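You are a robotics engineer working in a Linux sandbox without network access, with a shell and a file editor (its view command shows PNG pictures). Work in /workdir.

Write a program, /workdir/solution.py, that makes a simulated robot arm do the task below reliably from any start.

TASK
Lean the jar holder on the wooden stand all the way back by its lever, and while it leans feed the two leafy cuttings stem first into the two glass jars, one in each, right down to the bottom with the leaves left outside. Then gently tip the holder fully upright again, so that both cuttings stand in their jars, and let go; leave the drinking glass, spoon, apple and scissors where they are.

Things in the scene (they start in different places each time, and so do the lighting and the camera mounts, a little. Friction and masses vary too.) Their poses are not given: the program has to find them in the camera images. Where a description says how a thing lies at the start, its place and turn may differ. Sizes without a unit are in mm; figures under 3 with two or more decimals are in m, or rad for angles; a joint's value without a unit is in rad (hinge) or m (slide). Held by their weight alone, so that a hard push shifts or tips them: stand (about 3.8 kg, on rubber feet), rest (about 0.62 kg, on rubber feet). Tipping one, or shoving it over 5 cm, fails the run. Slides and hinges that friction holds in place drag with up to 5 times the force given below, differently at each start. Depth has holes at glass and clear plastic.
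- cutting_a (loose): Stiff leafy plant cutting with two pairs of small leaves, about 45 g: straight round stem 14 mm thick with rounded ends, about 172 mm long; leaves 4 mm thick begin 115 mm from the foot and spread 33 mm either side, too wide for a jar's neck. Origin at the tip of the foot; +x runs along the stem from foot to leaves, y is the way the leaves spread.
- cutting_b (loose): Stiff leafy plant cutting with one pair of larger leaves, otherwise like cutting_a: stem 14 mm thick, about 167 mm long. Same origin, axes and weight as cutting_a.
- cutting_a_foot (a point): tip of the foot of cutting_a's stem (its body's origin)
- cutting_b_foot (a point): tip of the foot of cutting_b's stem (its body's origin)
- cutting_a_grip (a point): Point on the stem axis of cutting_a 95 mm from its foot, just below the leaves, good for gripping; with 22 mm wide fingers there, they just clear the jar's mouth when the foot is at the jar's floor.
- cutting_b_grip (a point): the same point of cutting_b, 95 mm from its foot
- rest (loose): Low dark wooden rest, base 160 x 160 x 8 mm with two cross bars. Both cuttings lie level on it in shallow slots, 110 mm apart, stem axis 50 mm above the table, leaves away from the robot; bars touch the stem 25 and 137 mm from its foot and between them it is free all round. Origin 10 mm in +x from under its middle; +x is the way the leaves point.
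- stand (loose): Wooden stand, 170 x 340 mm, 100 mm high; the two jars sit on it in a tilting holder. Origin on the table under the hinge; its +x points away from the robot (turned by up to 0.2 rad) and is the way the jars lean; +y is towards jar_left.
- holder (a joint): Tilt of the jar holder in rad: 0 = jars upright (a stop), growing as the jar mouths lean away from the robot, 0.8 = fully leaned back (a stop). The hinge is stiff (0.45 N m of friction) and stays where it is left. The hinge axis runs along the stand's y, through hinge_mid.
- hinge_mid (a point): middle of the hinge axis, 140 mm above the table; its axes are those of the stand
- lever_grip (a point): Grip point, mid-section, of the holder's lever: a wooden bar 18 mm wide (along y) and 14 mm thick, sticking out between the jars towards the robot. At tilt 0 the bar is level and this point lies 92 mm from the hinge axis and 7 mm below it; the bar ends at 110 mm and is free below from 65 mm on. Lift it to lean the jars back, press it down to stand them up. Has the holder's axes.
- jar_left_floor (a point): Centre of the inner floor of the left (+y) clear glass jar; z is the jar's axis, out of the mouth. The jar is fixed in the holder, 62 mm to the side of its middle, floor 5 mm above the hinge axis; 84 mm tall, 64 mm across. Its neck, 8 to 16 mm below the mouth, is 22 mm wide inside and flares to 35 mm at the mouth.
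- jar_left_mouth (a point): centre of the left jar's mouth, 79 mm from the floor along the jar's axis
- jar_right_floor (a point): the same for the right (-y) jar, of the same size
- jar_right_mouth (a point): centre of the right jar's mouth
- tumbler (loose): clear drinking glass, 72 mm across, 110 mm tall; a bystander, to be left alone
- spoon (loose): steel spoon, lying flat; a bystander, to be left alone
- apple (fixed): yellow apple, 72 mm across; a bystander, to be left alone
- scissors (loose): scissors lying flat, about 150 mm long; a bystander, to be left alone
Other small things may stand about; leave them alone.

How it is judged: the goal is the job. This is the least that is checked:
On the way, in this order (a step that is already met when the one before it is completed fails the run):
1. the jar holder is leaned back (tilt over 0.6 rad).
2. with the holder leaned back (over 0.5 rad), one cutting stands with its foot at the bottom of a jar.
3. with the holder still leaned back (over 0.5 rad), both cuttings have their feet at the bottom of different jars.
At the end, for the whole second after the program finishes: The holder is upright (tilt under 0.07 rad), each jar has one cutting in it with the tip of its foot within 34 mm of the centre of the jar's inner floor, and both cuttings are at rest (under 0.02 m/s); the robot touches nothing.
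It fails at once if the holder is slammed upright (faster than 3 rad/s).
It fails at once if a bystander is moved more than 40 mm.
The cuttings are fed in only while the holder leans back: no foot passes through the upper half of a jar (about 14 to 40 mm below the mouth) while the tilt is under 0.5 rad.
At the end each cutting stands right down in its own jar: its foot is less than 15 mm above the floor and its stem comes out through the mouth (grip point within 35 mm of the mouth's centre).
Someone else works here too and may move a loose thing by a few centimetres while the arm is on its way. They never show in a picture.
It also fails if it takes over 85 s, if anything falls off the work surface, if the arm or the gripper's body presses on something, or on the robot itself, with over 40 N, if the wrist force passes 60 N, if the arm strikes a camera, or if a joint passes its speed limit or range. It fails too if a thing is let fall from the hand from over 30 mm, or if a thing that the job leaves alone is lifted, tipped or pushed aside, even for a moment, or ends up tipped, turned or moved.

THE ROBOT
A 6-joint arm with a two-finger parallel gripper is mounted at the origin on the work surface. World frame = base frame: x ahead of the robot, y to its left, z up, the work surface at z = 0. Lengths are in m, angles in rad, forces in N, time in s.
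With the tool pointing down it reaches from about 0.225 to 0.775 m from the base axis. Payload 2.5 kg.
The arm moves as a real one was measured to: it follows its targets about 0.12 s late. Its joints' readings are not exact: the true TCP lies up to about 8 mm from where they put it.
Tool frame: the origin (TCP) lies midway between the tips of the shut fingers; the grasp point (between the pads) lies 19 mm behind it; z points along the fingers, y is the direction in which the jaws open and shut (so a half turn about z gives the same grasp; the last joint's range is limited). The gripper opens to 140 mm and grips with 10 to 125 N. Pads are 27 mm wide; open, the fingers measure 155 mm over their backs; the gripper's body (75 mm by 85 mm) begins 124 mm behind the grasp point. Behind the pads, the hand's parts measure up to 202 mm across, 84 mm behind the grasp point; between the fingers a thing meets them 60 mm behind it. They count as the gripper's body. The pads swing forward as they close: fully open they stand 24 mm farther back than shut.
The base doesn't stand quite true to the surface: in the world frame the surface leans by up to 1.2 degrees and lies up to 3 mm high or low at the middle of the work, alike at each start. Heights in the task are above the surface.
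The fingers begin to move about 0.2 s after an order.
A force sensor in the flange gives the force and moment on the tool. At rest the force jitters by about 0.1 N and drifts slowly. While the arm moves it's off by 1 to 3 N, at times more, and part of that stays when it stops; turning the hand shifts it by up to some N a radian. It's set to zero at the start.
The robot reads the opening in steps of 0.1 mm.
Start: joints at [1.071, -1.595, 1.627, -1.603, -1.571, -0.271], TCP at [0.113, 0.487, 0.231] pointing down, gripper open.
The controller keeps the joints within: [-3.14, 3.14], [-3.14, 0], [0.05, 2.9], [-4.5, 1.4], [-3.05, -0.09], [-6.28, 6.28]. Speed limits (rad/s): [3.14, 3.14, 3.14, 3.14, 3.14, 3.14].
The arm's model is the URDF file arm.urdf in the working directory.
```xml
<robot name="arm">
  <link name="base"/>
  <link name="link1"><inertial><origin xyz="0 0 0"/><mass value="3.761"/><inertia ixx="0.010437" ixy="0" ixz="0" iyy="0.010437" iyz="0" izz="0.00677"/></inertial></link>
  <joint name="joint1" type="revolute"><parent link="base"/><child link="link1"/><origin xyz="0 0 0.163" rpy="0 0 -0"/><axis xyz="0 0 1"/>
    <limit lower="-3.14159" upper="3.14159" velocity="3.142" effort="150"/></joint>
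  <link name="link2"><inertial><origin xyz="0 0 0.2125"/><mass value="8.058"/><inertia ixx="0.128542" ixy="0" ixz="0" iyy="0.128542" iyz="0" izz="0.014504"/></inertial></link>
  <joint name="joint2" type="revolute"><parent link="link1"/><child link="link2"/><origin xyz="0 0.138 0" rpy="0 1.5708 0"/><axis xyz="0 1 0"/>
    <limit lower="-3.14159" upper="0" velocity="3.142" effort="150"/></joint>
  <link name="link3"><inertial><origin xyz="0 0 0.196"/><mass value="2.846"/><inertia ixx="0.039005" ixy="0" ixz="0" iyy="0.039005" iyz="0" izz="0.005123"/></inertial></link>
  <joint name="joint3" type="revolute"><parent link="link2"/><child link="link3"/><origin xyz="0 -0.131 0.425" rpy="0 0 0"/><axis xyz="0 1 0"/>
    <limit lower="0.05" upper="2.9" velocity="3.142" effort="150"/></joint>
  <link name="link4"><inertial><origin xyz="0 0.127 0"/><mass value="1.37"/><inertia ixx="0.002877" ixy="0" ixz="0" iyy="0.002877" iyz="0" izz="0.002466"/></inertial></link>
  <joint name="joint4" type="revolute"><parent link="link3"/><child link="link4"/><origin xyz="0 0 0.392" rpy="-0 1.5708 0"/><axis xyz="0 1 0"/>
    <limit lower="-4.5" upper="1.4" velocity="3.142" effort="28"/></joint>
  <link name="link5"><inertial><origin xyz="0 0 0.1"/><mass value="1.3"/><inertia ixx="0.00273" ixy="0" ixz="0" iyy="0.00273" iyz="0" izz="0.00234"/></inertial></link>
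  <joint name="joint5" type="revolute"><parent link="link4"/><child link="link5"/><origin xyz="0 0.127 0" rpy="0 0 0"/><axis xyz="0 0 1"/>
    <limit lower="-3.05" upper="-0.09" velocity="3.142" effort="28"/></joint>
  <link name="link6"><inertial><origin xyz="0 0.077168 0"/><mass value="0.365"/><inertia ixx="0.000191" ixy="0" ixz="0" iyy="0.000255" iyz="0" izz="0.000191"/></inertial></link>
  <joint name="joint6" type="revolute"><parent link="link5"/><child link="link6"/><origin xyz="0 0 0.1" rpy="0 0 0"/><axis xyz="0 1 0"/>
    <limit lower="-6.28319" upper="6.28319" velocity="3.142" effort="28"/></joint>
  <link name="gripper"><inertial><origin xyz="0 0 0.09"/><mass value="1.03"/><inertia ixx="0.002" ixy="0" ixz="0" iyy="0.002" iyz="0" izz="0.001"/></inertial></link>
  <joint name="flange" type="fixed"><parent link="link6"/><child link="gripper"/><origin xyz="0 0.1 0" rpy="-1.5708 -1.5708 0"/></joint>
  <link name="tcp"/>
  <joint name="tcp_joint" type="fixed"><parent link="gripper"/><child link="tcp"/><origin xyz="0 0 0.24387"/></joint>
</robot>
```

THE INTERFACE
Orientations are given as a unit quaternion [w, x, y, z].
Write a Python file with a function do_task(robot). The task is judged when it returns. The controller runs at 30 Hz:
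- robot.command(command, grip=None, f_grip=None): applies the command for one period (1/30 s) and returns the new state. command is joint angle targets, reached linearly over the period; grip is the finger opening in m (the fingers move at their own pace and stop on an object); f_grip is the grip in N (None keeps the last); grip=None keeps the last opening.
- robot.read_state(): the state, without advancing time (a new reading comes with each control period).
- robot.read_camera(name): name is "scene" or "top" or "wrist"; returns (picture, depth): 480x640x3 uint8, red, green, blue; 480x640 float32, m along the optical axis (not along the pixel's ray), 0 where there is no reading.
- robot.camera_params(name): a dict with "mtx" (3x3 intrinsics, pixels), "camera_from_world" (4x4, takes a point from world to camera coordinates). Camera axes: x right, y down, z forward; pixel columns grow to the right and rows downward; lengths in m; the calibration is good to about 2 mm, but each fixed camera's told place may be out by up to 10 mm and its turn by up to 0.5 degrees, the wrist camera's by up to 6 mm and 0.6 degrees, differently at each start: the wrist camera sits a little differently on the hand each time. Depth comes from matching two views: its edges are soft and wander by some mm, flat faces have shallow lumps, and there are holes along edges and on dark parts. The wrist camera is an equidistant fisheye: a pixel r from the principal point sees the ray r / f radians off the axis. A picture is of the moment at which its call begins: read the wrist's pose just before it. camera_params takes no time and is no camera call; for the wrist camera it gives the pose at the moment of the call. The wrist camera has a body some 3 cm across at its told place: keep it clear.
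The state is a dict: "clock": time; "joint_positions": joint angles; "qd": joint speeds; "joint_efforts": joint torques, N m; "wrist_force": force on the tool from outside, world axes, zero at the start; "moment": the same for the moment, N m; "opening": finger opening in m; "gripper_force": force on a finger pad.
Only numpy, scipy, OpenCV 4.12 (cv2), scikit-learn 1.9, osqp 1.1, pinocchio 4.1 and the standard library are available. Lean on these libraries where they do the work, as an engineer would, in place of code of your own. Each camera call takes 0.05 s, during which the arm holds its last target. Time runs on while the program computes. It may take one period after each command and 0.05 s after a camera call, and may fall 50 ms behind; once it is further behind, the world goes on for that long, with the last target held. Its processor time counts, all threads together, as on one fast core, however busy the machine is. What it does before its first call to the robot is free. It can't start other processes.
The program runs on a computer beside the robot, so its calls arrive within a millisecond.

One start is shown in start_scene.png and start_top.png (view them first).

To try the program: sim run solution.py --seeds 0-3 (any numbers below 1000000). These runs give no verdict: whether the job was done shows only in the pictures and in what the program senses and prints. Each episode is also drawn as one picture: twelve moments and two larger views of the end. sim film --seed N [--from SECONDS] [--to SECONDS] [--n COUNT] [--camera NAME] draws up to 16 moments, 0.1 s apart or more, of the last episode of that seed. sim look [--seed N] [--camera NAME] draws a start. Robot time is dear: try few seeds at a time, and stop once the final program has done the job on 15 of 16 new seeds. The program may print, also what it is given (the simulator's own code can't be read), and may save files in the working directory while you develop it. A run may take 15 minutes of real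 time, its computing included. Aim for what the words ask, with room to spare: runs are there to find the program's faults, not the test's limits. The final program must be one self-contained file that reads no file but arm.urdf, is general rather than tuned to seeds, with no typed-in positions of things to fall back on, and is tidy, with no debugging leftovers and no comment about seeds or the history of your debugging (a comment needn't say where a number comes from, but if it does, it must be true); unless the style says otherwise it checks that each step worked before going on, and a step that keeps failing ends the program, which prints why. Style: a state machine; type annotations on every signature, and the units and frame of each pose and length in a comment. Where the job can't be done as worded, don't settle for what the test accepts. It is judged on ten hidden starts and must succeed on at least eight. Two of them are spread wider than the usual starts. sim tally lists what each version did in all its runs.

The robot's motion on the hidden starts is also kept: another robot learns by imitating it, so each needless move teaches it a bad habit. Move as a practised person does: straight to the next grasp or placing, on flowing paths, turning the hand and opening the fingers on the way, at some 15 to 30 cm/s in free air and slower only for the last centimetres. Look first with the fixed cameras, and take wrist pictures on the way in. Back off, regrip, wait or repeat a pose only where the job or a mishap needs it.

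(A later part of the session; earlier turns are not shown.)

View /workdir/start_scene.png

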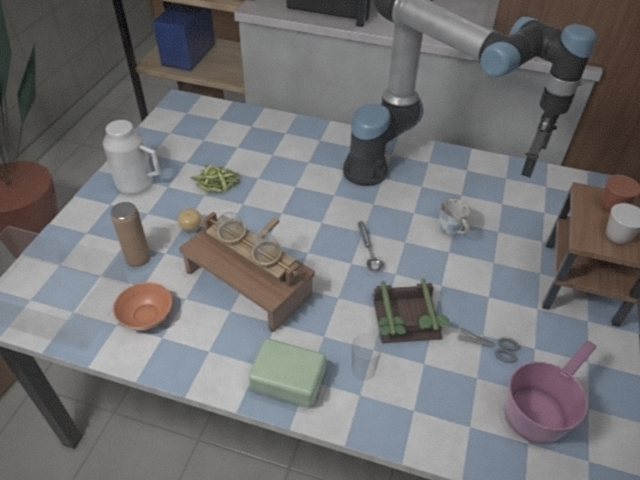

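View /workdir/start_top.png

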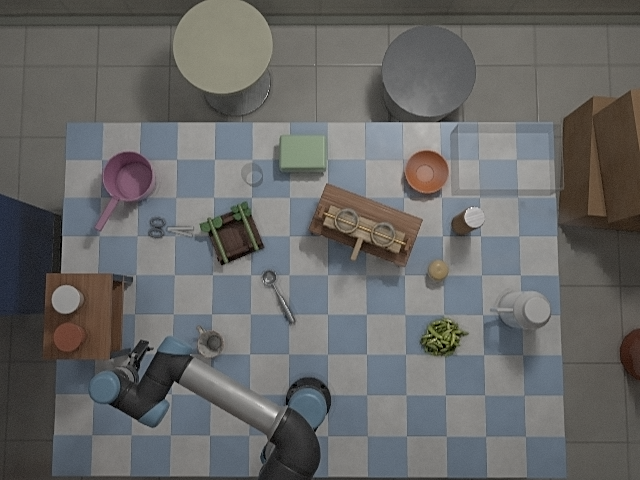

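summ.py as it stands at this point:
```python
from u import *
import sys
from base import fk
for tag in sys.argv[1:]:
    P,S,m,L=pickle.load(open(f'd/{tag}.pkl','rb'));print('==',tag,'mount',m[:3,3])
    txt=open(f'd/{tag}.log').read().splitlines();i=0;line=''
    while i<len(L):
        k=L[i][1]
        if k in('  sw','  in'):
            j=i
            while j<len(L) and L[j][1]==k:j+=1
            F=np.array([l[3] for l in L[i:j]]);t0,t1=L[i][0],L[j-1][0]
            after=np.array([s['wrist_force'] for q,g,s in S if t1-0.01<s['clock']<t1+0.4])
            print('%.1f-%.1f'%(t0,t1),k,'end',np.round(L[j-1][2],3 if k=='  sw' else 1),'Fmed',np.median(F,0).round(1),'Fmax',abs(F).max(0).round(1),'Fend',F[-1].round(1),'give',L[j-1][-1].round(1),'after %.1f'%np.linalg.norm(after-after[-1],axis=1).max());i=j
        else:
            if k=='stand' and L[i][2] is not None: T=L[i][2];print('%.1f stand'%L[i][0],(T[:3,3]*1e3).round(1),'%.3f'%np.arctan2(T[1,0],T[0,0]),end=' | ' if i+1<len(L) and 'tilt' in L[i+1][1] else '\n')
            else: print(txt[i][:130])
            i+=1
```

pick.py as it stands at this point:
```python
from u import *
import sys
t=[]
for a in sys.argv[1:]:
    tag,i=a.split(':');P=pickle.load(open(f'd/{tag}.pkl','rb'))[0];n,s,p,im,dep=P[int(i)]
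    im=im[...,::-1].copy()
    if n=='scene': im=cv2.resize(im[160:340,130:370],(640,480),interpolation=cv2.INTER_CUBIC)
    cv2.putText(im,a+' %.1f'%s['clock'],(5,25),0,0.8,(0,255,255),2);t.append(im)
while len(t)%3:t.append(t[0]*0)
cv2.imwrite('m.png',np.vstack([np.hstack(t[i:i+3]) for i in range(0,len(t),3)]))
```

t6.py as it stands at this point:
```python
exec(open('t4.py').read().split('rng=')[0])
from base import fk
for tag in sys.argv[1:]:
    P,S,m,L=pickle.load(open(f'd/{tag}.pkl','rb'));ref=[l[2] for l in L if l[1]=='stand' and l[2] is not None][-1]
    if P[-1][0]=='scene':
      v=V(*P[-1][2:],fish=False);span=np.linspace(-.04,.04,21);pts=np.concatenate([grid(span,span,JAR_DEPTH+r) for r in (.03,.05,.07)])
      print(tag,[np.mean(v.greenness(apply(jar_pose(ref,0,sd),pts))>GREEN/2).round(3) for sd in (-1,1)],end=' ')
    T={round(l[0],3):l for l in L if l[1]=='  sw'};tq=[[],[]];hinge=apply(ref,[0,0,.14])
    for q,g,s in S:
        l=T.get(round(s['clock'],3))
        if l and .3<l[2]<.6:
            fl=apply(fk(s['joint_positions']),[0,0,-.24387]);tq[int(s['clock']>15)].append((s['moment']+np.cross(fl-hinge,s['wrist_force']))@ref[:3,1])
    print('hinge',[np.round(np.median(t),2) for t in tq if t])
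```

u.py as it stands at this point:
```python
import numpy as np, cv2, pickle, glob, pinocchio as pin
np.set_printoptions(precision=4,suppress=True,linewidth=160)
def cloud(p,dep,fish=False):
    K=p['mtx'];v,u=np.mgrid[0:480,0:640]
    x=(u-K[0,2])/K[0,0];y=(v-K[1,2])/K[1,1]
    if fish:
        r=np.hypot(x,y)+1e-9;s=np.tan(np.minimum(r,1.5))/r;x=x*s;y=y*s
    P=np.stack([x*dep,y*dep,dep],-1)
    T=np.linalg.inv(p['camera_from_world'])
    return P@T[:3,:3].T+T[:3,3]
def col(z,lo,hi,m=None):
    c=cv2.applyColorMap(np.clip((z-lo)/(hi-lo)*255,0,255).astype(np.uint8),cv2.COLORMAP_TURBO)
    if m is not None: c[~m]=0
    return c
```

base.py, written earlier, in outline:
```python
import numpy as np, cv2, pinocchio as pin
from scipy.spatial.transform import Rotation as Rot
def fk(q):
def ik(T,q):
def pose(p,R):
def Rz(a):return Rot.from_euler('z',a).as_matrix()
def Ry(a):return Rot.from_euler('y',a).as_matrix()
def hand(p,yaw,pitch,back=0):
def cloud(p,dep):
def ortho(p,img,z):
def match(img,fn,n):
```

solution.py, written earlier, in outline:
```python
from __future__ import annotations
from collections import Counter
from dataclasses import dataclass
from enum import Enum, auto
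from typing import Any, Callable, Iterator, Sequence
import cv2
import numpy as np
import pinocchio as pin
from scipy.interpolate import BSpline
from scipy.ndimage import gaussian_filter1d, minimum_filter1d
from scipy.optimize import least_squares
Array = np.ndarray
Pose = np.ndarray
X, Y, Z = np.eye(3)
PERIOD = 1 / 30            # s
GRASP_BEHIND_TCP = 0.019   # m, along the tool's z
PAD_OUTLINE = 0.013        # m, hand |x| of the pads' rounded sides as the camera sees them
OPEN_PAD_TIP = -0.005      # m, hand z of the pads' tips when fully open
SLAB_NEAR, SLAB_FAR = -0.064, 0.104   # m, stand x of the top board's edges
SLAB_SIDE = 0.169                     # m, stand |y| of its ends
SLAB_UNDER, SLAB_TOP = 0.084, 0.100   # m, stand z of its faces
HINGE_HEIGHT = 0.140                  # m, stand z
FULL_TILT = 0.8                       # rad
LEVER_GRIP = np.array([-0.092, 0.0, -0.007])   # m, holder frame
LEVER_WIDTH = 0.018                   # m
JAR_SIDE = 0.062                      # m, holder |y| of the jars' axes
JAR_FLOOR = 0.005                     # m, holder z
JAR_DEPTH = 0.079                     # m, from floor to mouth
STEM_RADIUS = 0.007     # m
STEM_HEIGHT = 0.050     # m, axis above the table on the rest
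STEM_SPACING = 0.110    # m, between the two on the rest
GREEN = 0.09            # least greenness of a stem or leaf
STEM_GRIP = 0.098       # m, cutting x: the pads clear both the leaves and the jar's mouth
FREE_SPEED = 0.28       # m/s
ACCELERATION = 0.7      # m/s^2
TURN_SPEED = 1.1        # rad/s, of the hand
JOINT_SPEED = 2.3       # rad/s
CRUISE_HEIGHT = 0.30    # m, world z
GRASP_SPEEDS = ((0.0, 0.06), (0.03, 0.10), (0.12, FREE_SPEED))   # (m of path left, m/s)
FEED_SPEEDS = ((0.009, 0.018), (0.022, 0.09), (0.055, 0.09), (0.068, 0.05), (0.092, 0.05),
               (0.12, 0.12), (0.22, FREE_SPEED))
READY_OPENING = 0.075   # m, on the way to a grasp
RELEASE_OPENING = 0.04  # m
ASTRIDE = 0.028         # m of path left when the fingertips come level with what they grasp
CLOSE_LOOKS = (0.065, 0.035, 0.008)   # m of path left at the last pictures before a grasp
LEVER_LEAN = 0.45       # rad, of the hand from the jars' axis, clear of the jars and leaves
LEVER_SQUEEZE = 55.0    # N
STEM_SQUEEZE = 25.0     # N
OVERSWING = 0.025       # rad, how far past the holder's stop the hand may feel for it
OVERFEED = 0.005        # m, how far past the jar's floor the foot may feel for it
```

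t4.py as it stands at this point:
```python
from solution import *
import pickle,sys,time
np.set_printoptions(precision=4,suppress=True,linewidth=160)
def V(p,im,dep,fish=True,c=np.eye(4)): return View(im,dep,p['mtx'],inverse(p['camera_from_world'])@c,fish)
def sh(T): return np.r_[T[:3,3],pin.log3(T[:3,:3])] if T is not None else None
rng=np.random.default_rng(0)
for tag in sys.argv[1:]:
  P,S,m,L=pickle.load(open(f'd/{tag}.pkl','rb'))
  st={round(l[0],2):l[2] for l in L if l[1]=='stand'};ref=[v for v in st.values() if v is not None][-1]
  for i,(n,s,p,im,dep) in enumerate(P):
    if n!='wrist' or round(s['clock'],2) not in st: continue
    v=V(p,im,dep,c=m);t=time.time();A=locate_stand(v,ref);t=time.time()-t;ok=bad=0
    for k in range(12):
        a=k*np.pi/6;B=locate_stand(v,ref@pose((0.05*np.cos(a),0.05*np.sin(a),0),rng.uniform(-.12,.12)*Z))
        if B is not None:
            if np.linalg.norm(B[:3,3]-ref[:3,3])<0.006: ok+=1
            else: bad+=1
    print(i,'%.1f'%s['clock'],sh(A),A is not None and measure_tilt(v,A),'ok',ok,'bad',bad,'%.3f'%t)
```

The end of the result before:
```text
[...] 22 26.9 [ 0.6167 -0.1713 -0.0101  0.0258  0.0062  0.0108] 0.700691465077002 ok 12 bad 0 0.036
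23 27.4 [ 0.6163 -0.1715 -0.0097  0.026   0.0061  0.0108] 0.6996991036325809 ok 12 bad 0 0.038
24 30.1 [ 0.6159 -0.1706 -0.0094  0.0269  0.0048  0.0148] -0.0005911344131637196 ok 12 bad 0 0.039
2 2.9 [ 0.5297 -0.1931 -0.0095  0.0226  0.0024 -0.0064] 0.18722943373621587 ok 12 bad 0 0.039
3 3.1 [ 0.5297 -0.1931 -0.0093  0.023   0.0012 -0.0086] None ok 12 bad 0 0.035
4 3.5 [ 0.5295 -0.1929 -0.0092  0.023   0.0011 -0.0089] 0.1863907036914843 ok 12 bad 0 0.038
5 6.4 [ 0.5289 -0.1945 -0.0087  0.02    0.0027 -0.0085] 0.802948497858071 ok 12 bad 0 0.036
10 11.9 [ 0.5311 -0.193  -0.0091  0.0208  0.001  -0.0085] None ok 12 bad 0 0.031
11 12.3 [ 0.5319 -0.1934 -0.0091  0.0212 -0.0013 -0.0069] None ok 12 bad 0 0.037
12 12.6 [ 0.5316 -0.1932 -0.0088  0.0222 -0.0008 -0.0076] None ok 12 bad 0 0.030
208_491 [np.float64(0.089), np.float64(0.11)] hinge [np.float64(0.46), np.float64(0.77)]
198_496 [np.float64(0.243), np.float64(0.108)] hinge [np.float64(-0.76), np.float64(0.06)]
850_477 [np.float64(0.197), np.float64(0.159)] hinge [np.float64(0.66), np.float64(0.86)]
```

```bash
cd /workdir; sim run dev.py --seeds 2-5 | tee out.txt | grep -v drawn; python3 summ.py $(awk '/tag/{print $2}' out.txt)
```

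```text
seed 2: ran (33.8 s, 0.05 s of it while the program computed)
  peaks (forces smoothed over 0.04 s; joint_speed as a share of its limit): {'wrist_N': 13.81, 'joint_speed': 0.59}; upsets: ['stand was moved 19 mm at 3.6 s']
  printed:
    Both cuttings stand in the upright jars.
    tag 850_477
seed 3: ran (30.92 s)
  peaks (forces smoothed over 0.04 s; joint_speed as a share of its limit): {'wrist_N': 16.36, 'joint_speed': 0.62}; upsets: ['stand was moved 25 mm at 2.5 s']
  printed:
    Both cuttings stand in the upright jars.
    tag 376_266
seed 4: ran (31.02 s)
  peaks (forces smoothed over 0.04 s; joint_speed as a share of its limit): {'wrist_N': 13.91, 'joint_speed': 0.66}
  printed:
    WITHDRAW failed: the scene camera does not show a cutting in each jar.
    Stopped with the job unfinished.
    tag 51_625
seed 5: ran (31.04 s, 0.09 s of it while the program computed)
  peaks (forces smoothed over 0.04 s; joint_speed as a share of its limit): {'wrist_N': 18.62, 'joint_speed': 0.73}
  printed:
    Both cuttings stand in the upright jars.
    tag 204_440
4 run
== 850_477 mount [-0.002  -0.0042 -0.0011]
2.9 stand [ 599.3 -167.3  -10.6] 0.035 | 2.9000 tilt 0.1406
3.3 stand [ 598.5 -167.5  -10.1] 0.035 | 3.2833 tilt 0.1390
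3.5 stand [ 598.2 -167.2   -9.8] 0.032 | 3.5333 tilt 0.1412
3.9 stand [ 614.8 -175.8  -10.1] 0.036 | 3.8833 tilt 0.1412
4.8000 closed 0.0160 [0. 0. 0.] [-3.9  0.3  3.3]
4.8-6.8   sw end 0.825 Fmed [-9.4 -2.6 -2.8] Fmax [14.8  3.8  6.1] Fend [-8.9 -2.9 -5.7] give [-0.8 -0.1  0.5] after 10.4
7.1 stand [ 615.5 -177.2   -9.5] 0.031 | 7.1000 tilt 0.8035
9.3167 cutting [0.3521 0.432  0.0526 0.0168 0.0079 0.0313]
9.7667 cutting [0.3592 0.3191 0.0498 0.0166 0.0059 0.0674]
10.1167 cutting [0.3588 0.3185 0.0501 0.0165 0.0082 0.0724] [0.3513 0.4293 0.052  0.0166 0.0111 0.0425]
10.5333 cutting [0.3583 0.3179 0.05   0.0165 0.0062 0.0767] [0.3512 0.4292 0.0521 0.0165 0.0174 0.0417]
11.0833 closed 0.0124 [0. 0. 0.] [-0.5 -0.3  4. ]
11.5500 held [ 0.0977  0.0006  0.0002  0.0111 -3.1328  0.    ]
13.9 stand [ 617.5 -178.    -9.4] 0.033
14.2 stand [ 617.3 -178.1   -8.8] 0.033
14.6 stand [ 616.6 -177.5   -8.4] 0.033
14.9-16.4   in end [-0.1  0.1  1.4] Fmed [-0.5 -0.   0.4] Fmax [1.4 1.  4.6] Fend [-0.5 -0.1  4.6] give [0. 0. 0.] after 6.3
19.5833 cutting
20.0000 cutting [0.3517 0.4282 0.0512 0.0166 0.0054 0.063 ]
20.2833 cutting [0.3513 0.4277 0.0516 0.0163 0.0152 0.0654]
20.6333 cutting [0.3519 0.4273 0.052  0.0162 0.0166 0.0691]
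21.2167 closed 0.0124 [0. 0. 0.] [-1.1  1.   2.7]
21.6833 held [ 0.0984  0.0004  0.0004  0.0222 -3.1264  0.0002]
23.9667 stand None
24.4 stand [ 617.1 -178.    -9.5] 0.032
24.7 stand [ 616.5 -177.6   -9.4] 0.033
24.9-26.5   in end [-0.1  0.1  1.1] Fmed [-0.6 -0.2  0.2] Fmax [1.4 1.2 3.3] Fend [-0.3 -0.2  3.3] give [0. 0. 0.] after 4.4
28.0 stand [ 615.2 -176.8  -10.1] 0.033 | 27.9833 tilt 0.8174
28.2 stand [ 615.  -176.8  -10. ] 0.031 | 28.2000 tilt 0.8134
28.5 stand [ 615.  -177.1   -9.5] 0.031 | 28.4833 tilt 0.8124
28.8 stand [ 615.3 -177.4   -9.5] 0.031 | 28.8333 tilt 0.8066
29.3833 closed 0.0159 [0. 0. 0.] [-1.2 -0.2  1.4]
29.4-31.2   sw end -0.011 Fmed [2.7 2.  2.5] Fmax [11.2  5.   7. ] Fend [4.3 4.2 7. ] give [0.1 0.3 0. ] after 12.1
31.5 stand [ 614.7 -176.    -9.5] 0.038 | 31.5167 tilt 0.0011
== 376_266 mount [-0.0002 -0.0006  0.0037]
2.6 stand [561.6 -62.   -9.4] -0.101 | 2.6000 tilt 0.1384
3.0 stand [561.6 -61.5  -8.9] -0.104 | 2.9833 tilt 0.1376
3.2 stand [561.1 -61.2  -8.9] -0.100 | 3.2333 tilt 0.1358
3.6 stand [560.7 -61.1  -8.7] -0.102 | 3.5833 tilt 0.1395
4.1667 closed 0.0160 [0. 0. 0.] [-5.2  1.8  5.6]
4.2-6.2   sw end 0.826 Fmed [-10.1  -2.6  -4.6] Fmax [15.5  3.4  8.6] Fend [-10.5  -2.6  -4. ] give [-0.8  0.   0.6] after 11.9
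6.5 stand [560.7 -61.8  -8.1] -0.099 | 6.4667 tilt 0.8108
8.1167 cutting [ 0.3817  0.4085  0.0487  0.009  -0.0041 -0.1059]
8.5667 cutting [ 0.369   0.2981  0.0484  0.01    0.0133 -0.1112] [ 0.3815  0.4083  0.0493  0.0096  0.0065 -0.1084]
8.9167 cutting [ 0.3685  0.2983  0.0481  0.0094  0.0039 -0.1135] [ 0.3809  0.4085  0.0501  0.0097  0.0078 -0.1128]
9.3333 cutting [ 0.3681  0.2985  0.0488  0.0098  0.0092 -0.119 ] [ 0.3807  0.4087  0.0499  0.0093  0.0019 -0.116 ]
9.8833 closed 0.0124 [0. 0. 0.] [0.  1.  3.6]
10.3500 held [ 0.0986  0.0004 -0.0002  0.0062 -3.132   0.    ]
12.2 stand [562.6 -61.5  -8.3] -0.102
12.6 stand [563.4 -60.8  -8.4] -0.103
12.9 stand [563.1 -60.5  -7.9] -0.102
13.2-14.7   in end [-0.   0.   0.6] Fmed [0.3 0.3 0.2] Fmax [1.2 0.9 3.7] Fend [-0.   0.9  3.7] give [0. 0. 0.] after 5.7
17.3500 cutting [ 0.382   0.4075  0.0482  0.0083 -0.0164 -0.1189]
17.8000 cutting [ 0.3815  0.4071  0.0495  0.009  -0.0041 -0.1159]
18.0500 cutting [ 0.381   0.4071  0.0495  0.0092 -0.0003 -0.1123]
18.4333 cutting [ 0.3807  0.4074  0.0502  0.0097  0.0076 -0.1175]
18.9833 closed 0.0124 [0. 0. 0.] [0.  1.4 3.2]
19.4500 held [ 0.0976  0.0003  0.      0.0072 -3.14    0.    ]
21.2 stand [562.  -61.9  -7.9] -0.102
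21.6 stand [562.3 -61.7  -7.8] -0.102
22.0 stand [562.5 -61.4  -8.1] -0.103
22.2-23.7   in end [0.  0.  1.7] Fmed [ 0.3  0.3 -0.1] Fmax [1.3 1.1 2.7] Fend [0.2 0.8 2.7] give [0. 0. 0.] after 4.4
25.2 stand [562.8 -62.2  -8.9] -0.103 | 25.1833 tilt 0.8016
25.4 stand [561.6 -62.2  -8.7] -0.101 | 25.4333 tilt 0.8064
25.7 stand [560.9 -62.1  -8.3] -0.099 | 25.7167 tilt 0.8124
26.1 stand [560.7 -62.   -8.3] -0.099 | 26.0667 tilt 0.8116
26.6167 closed 0.0160 [0. 0. 0.] [0.1 1.4 2.1]
26.6-28.4   sw end -0.007 Fmed [4.3 3.4 3.1] Fmax [12.3  5.1  9.1] Fend [6.2 3.8 6. ] give [ 0.5  0.7 -0. ] after 12.3
28.7 stand [561.1 -60.4  -8.1] -0.099 | 28.6833 tilt 0.0043
== 51_625 mount [-0.0004  0.0021 -0.0026]
2.9 stand [ 529.7 -192.4   -9.6] -0.007 | 2.9000 tilt None
3.2 stand [ 529.8 -192.9   -8.9] -0.007 | 3.2500 tilt 0.1845
3.6 stand [ 529.5 -193.    -9.1] -0.009 | 3.6000 tilt 0.1827
4.0 stand [ 529.3 -193.5   -9.3] -0.009 | 3.9833 tilt 0.1816
4.5667 closed 0.0160 [0.     0.0001 0.    ] [-3.8  3.3  3.6]
4.6-6.3   sw end 0.815 Fmed [-9.   1.  -4.1] Fmax [13.4  4.5  7.7] Fend [-7.4 -0.7 -7.7] give [-0.3  0.1  0.2] after 11.0
6.6 stand [ 529.  -194.7   -8.8] -0.008 | 6.5667 tilt 0.8000
8.3833 cutting [ 0.4617  0.1842  0.0476  0.0182  0.0027 -0.0413] [ 0.4677  0.2943  0.0494  0.0182  0.0034 -0.0413]
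8.8333 cutting [ 0.4611  0.1839  0.047   0.0182  0.0021 -0.0362] [ 0.4667  0.2944  0.0494  0.0183  0.006  -0.0413]
9.1167 cutting [ 0.4607  0.1839  0.0472  0.0182  0.0041 -0.0416] [ 0.4667  0.2948  0.0499  0.0186  0.018  -0.0498]
9.4667 cutting [ 0.4602  0.1841  0.0467  0.0179 -0.0103 -0.0444] [ 0.4658  0.2947  0.0493  0.0183  0.0055 -0.0467]
10.0167 closed 0.0124 [0. 0. 0.] [-0.3  0.1  1.3]
10.4833 held [ 0.0976 -0.0002 -0.0003  0.0108 -3.1365  0.    ]
12.2 stand [ 531.2 -193.4   -9.3] -0.007
12.6 stand [ 531.7 -193.6   -8.9] -0.006
12.9 stand [ 531.7 -193.4   -8.7] -0.007
13.2-14.7   in end [-0.   0.   1.3] Fmed [-0.2  0.2  0.1] Fmax [1.4 1.  4.5] Fend [0.3 0.2 4.5] give [0. 0. 0.] after 6.3
17.3833 cutting
17.8000 cutting [ 0.4663  0.2936  0.0492  0.0183  0.0087 -0.0437]
18.0833 cutting [ 0.4668  0.2935  0.0482  0.0179 -0.0122 -0.0422]
18.4333 cutting [ 0.4664  0.2932  0.0494  0.0183  0.0096 -0.0371]
19.0167 closed 0.0124 [0. 0. 0.] [-2.   0.4  2.6]
19.4833 held [ 0.0986 -0.      0.0001  0.0107 -3.1391  0.    ]
21.1667 stand None
21.6 stand [ 530.9 -193.4   -9.3] -0.008
21.9 stand [ 530.8 -193.6   -9.2] -0.008
22.1-23.6   in end [-0.   0.1  1.5] Fmed [-0.1 -0.2  0.3] Fmax [1.1 1.  3.3] Fend [ 0.  -0.3  3.3] give [0. 0. 0.] after 5.9
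25.1 stand [ 530.4 -193.9   -9.4] -0.009 | 25.1167 tilt 0.8020
25.4 stand [ 529.7 -194.3   -9.2] -0.008 | 25.3667 tilt 0.8024
25.6 stand [ 529.3 -194.9   -8.8] -0.007 | 25.6500 tilt 0.8009
26.0 stand [ 528.9 -195.2   -8.9] -0.008 | 26.0000 tilt 0.8009
26.5500 closed 0.0160 [0.     0.0002 0.    ] [-1.   5.1  3.8]
26.6-28.5   sw end -0.017 Fmed [4.8 3.9 4.3] Fmax [10.9  6.8  9.2] Fend [5.8 4.5 9.2] give [0.1 1.5 0. ] after 13.0
28.8 stand [ 529.3 -193.1   -8.8] -0.006 | 28.7833 tilt -0.0073
== 204_440 mount [-0.0022  0.0047 -0.0001]
2.8 stand [ 486.1 -158.5  -10.9] 0.052 | 2.8000 tilt 0.1048
3.1 stand [ 485.9 -157.9  -10.2] 0.052 | 3.1500 tilt 0.1070
3.4 stand [ 485.5 -158.1  -10. ] 0.051 | 3.4333 tilt 0.1028
3.8 stand [ 485.1 -158.1  -10. ] 0.051 | 3.7833 tilt 0.1044
4.3667 closed 0.0160 [-0.      0.0002  0.    ] [-5.2  5.   7.6]
4.4-6.4   sw end 0.826 Fmed [-9.  -0.3 -3.7] Fmax [16.5  4.9  7.8] Fend [-8.7  0.1 -5.4] give [-0.6  0.1  0.4] after 12.9
6.7 stand [ 484.5 -159.4  -10.1] 0.047 | 6.7000 tilt 0.8089
8.4500 cutting [0.374  0.1976 0.0466 0.0137 0.0042 0.0163] [ 0.3749  0.3082  0.0469  0.014  -0.0235  0.0166]
8.9000 cutting [ 0.3735  0.1982  0.0463  0.0138  0.0002 -0.0011] [0.3748 0.3079 0.0489 0.0137 0.0064 0.0156]
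9.1833 cutting [ 0.3731  0.1979  0.0466  0.0138 -0.0036  0.0046] [0.3742 0.3086 0.0487 0.0138 0.0015 0.0042]
9.5333 cutting [ 0.3727  0.1981  0.0478  0.0139  0.0164 -0.0044] [0.3742 0.3081 0.0493 0.0138 0.0048 0.0096]
10.0833 closed 0.0124 [0. 0. 0.] [-0.2 -0.7  1.4]
10.5500 held [ 0.0976  0.0003  0.0005 -0.0001 -3.1351 -0.    ]
12.2 stand [ 486.8 -158.2   -9.7] 0.049
12.6 stand [ 487.1 -158.    -8.9] 0.049
13.0 stand [ 487.1 -157.9   -8.4] 0.049
13.2-14.8   in end [-0.  -0.   1.2] Fmed [-0.2  0.4  0.4] Fmax [1.  1.3 3.8] Fend [-0.4  0.2  3.8] give [0. 0. 0.] after 6.3
17.3500 cutting [0.3747 0.3079 0.0486 0.0138 0.0164 0.0041]
17.8000 cutting [ 0.3742  0.3074  0.0486  0.0138  0.007  -0.0006]
18.0833 cutting [ 0.3738  0.3073  0.0488  0.0138  0.0091 -0.0006]
18.4333 cutting [ 0.3743  0.3073  0.0482  0.0138 -0.0036 -0.0033]
18.9833 closed 0.0124 [0. 0. 0.] [-0.6 -1.1  2.2]
19.4500 held [ 0.0983 -0.0001 -0.0004 -0.0124 -3.1387 -0.    ]
21.1 stand [ 485.9 -158.5  -10. ] 0.048
21.5 stand [ 486.5 -158.3   -9.7] 0.049
21.8 stand [ 486.7 -158.2   -9.7] 0.049
22.1-23.6   in end [-0.  -0.1  0.7] Fmed [-0.1  0.2 -0.8] Fmax [1.  0.9 4.5] Fend [-0.  -0.2  4.5] give [0. 0. 0.] after 7.3
25.1 stand [ 486.4 -158.7  -10.7] 0.046 | 25.1167 tilt 0.8009
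25.4 stand [ 485.3 -159.1  -10.5] 0.048 | 25.3667 tilt 0.8112
25.6 stand [ 484.9 -159.4  -10.2] 0.046 | 25.6500 tilt 0.8099
26.0 stand [ 484.7 -159.5  -10.1] 0.046 | 26.0000 tilt 0.8098
26.5500 closed 0.0160 [0. 0. 0.] [0.9 0.5 2.4]
26.6-28.4   sw end -0.015 Fmed [9.2 3.  5.3] Fmax [11.6  5.2 11.4] Fend [ 8.4  5.2 11.4] give [0.3 0.5 0. ] after 19.8
28.7 stand [ 486.4 -157.7   -9.4] 0.054 | 28.7167 tilt 0.0027
```

```bash
cd /workdir; python3 pick.py 51_625:-1 51_625:-2 51_625:-6 850_477:-1 850_477:-6 850_477:7 51_625:16 204_440:-1 204_440:-6; python3 t6.py 51_625 850_477 204_440 376_266; grep -h "sw" d/204_440.log | awk 'NR%3==0' | head -24; sim film --seed 4 --from 27.5 --to 31 --n 12 --camera top
```

View /workdir/m.png

```text
51_625 [np.float64(0.178), np.float64(0.037)] hinge [np.float64(0.98), np.float64(1.53)]
850_477 [np.float64(0.181), np.float64(0.149)] hinge [np.float64(0.07), np.float64(0.33)]
204_440 [np.float64(0.216), np.float64(0.181)] hinge [np.float64(-0.14), np.float64(0.0)]
376_266 [np.float64(0.191), np.float64(0.146)] hinge [np.float64(-0.41), np.float64(0.39)]
4.4667   sw 0.1051 [-4.   4.1  3.4] [0.8 1.3 0.1] [-0.   0.1  0. ]
4.5667   sw 0.1165 [ 4.9 -1.4 -7.2] [-0.9 -0.1 -0.6] [-0.   0.1  0. ]
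4.6667   sw 0.1633 [ 4.1 -0.5 -7.4] [-0.8  0.2 -0.5] [-0.   0.1  0. ]
4.7667   sw 0.2394 [-2.4 -0.3 -6.8] [-0.6  1.5 -0.5] [-0.   0.1  0. ]
4.8667   sw 0.3246 [-7.5  0.8 -6.3] [-0.5  2.7 -0.4] [-0.   0.1  0. ]
4.9667   sw 0.4116 [-10.5   1.6  -5.5] [-0.4  3.5 -0.4] [-0.   0.1  0. ]
5.0667   sw 0.4985 [-12.2   1.4  -4. ] [-0.3  3.8 -0.4] [-0.1  0.1  0. ]
5.1667   sw 0.5831 [-14.1   1.   -2.4] [-0.2  4.3 -0.4] [-0.2  0.1  0.1]
5.2667   sw 0.6556 [-16.5   1.6  -2.9] [-0.1  4.8 -0.3] [-0.5  0.1  0.3]
5.3667   sw 0.7086 [-8.5 -0.1 -3.6] [-0.5  2.7 -0.5] [-0.6  0.1  0.4]
5.4667   sw 0.7444 [-8.8 -0.4 -4. ] [-0.5  2.8 -0.6] [-0.6  0.1  0.4]
5.5667   sw 0.7675 [-8.8 -1.  -3.4] [-0.5  2.8 -0.6] [-0.6  0.1  0.4]
5.6667   sw 0.7814 [-8.8 -0.7 -4.1] [-0.5  2.7 -0.6] [-0.6  0.1  0.4]
5.7667   sw 0.7905 [-9.3 -0.4 -3.4] [-0.5  2.7 -0.6] [-0.6  0.1  0.4]
5.8667   sw 0.7977 [-9.6 -0.5 -3.1] [-0.5  2.7 -0.6] [-0.6  0.1  0.4]
5.9667   sw 0.8043 [-9.6 -0.2 -3.4] [-0.5  2.7 -0.6] [-0.6  0.1  0.4]
6.0667   sw 0.8109 [-9.4 -0.8 -3.1] [-0.5  2.7 -0.6] [-0.6  0.1  0.4]
6.1667   sw 0.8167 [-9.9 -0.3 -3.2] [-0.5  2.9 -0.6] [-0.6  0.1  0.4]
6.2667   sw 0.8210 [-8.8 -0.1 -4.8] [-0.5  2.8 -0.6] [-0.6  0.1  0.4]
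6.3667   sw 0.8246 [-8.5 -0.3 -5.5] [-0.6  2.6 -0.6] [-0.6  0.1  0.4]
26.5833   sw 0.8094 [-1.8  0.3  2. ] [-0.2 -0.4 -0.1] [0. 0. 0.]
26.6833   sw 0.8075 [-5.3  1.5  6.4] [ 0.2 -0.   0.1] [0. 0. 0.]
26.7833   sw 0.7863 [-8.3  3.2  8.5] [0.7 0.8 0.3] [-0.0002  0.0053  0.0001]
26.8833   sw 0.7274 [-6.1  3.3  8.9] [0.6 0.1 0.3] [-0.001   0.0206  0.0005]
picture: /workdir/pics/part_0_4.png
```

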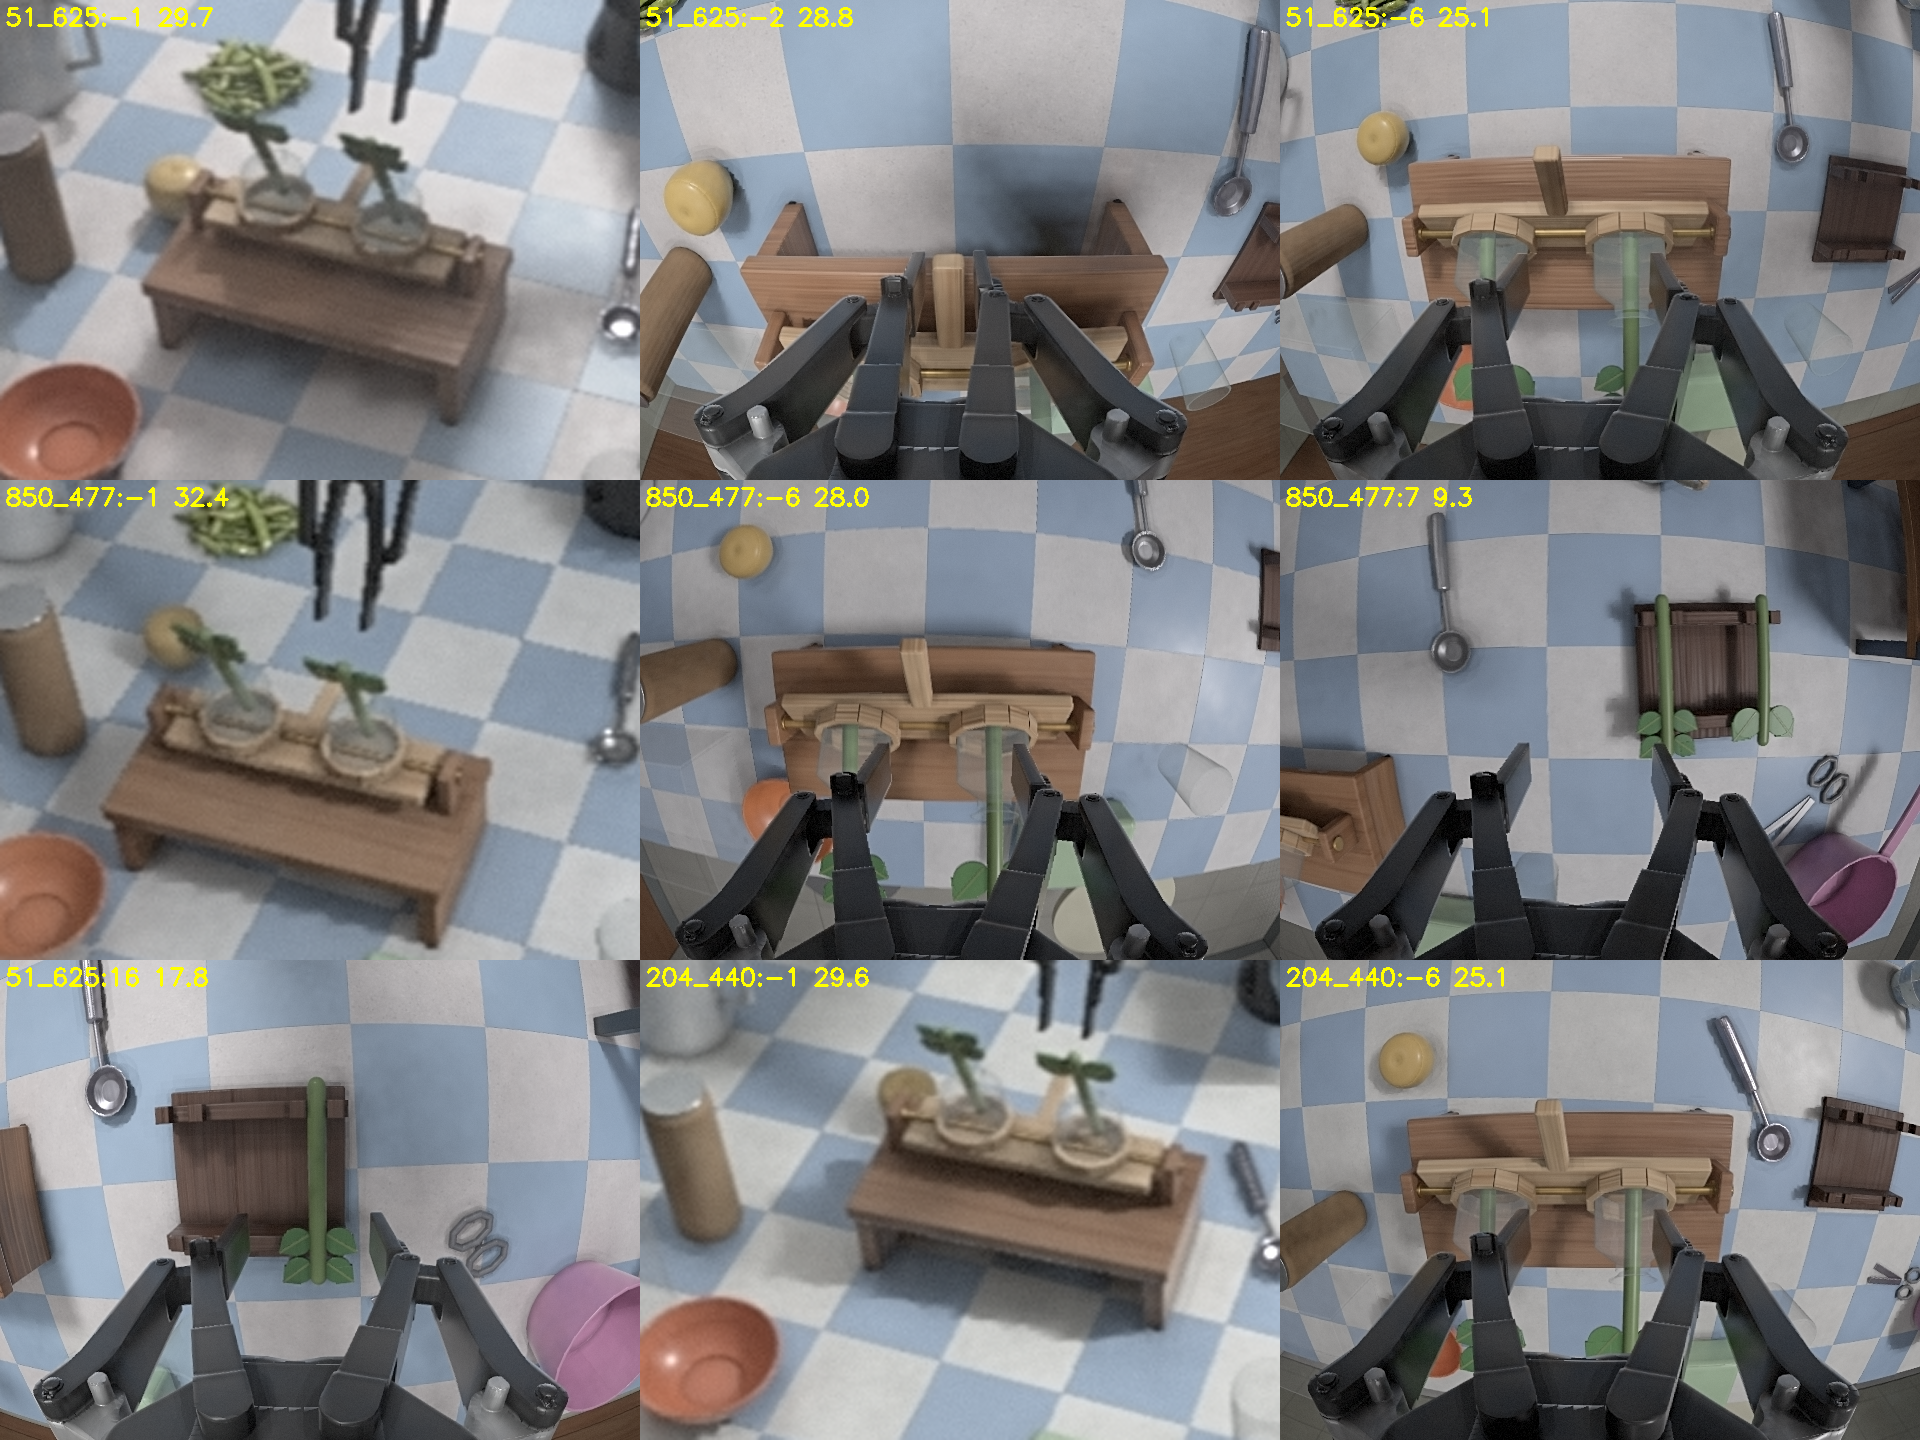

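View /workdir/pics/part_0_4.png

```bash
cd /workdir; cat > t7.py <<'E'
exec(open('t4.py').read().split('rng=')[0])
import solution as S_
outs=[]
for tag,i,g in (('850_477',7,pose((.359,.319,.05),(.016,0,.06))),('850_477',15,pose((.352,.428,.051),(.016,0,.06))),('51_625',15,pose((.466,.293,.049),(.018,0,-.04)))):
    P,S,m,L=pickle.load(open(f'd/{tag}.pkl','rb'));n,s,p,im,dep=P[i];v=V(p,im,dep,c=m)
    A=apply(g,grid(np.arange(-.03,.2,.001),np.arange(-.05,.15,.001),0.));G=v.greenness(A)
    import u as U
    outs.append(cv2.resize(np.vstack([v.sample(im,A)[...,::-1],U.col(G,-.1,.3),np.dstack([(G>GREEN).astype(np.uint8)*255]*3)]),None,fx=2,fy=2,interpolation=0));print(s['clock'],len(locate_cuttings(v,g,(.09,.17),.085)))
cv2.imwrite('m.png',np.hstack(outs))
E
python3 t7.py; cat > spd.py <<'E'
from u import *
import sys
from base import fk,model,data,TCP
o=np.full((250*len(sys.argv[1:]),1900,3),255,np.uint8)
for k,tag in enumerate(sys.argv[1:]):
    P,S,m,L=pickle.load(open(f'd/{tag}.pkl','rb'));t=np.array([s['clock'] for q,g,s in S])
    p=np.array([(fk(s['joint_positions'])@[0,0,-.019,1])[:3] for q,g,s in S]);v=np.linalg.norm(np.diff(p,axis=0),axis=1)/np.diff(t)
    for y in (0,.1,.2,.3): cv2.line(o,(0,int(250*k+240-y*650)),(1900,int(250*k+240-y*650)),(200,200,200))
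    cv2.polylines(o,[np.c_[t[1:]*55,250*k+240-v*650].astype(np.int32)],False,(255,0,0))
    cv2.polylines(o,[np.c_[t*55,250*k+240-np.array([s['opening'] for q,g,s in S])*650].astype(np.int32)],False,(0,0,255))
cv2.imwrite('m2.png',o)
E
python3 spd.py 850_477 204_440
```

View /workdir/m.png

View /workdir/m2.png

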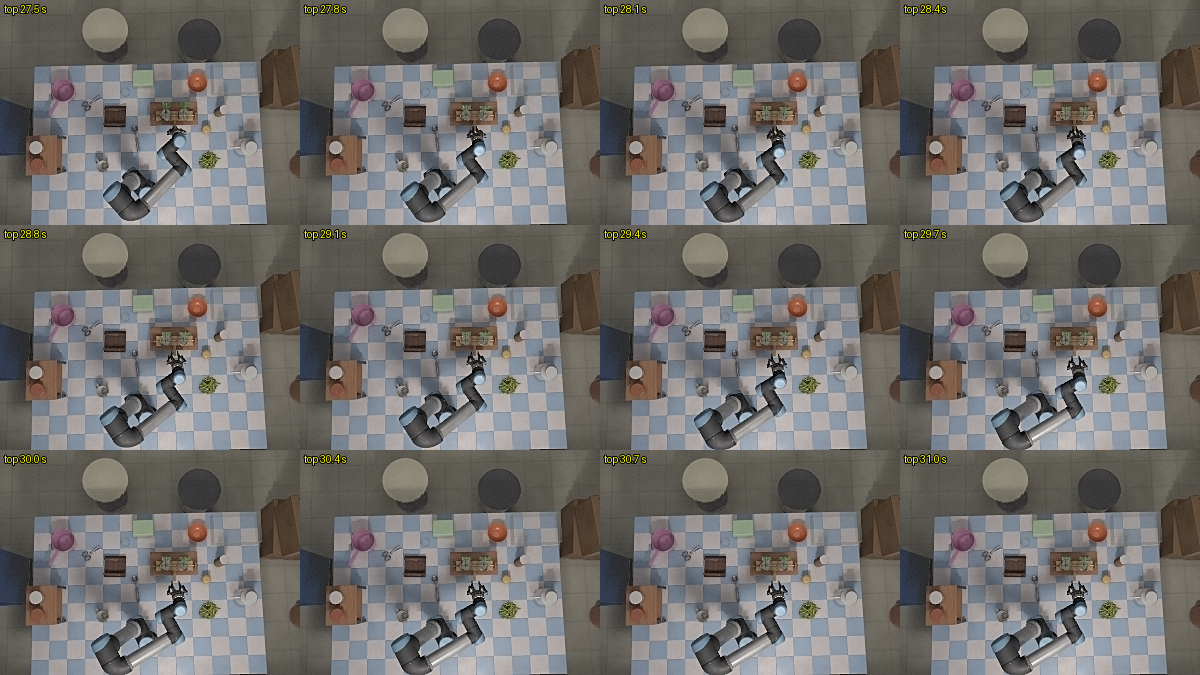

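```text
9.3167 2
19.5833 0
17.3833 0
```

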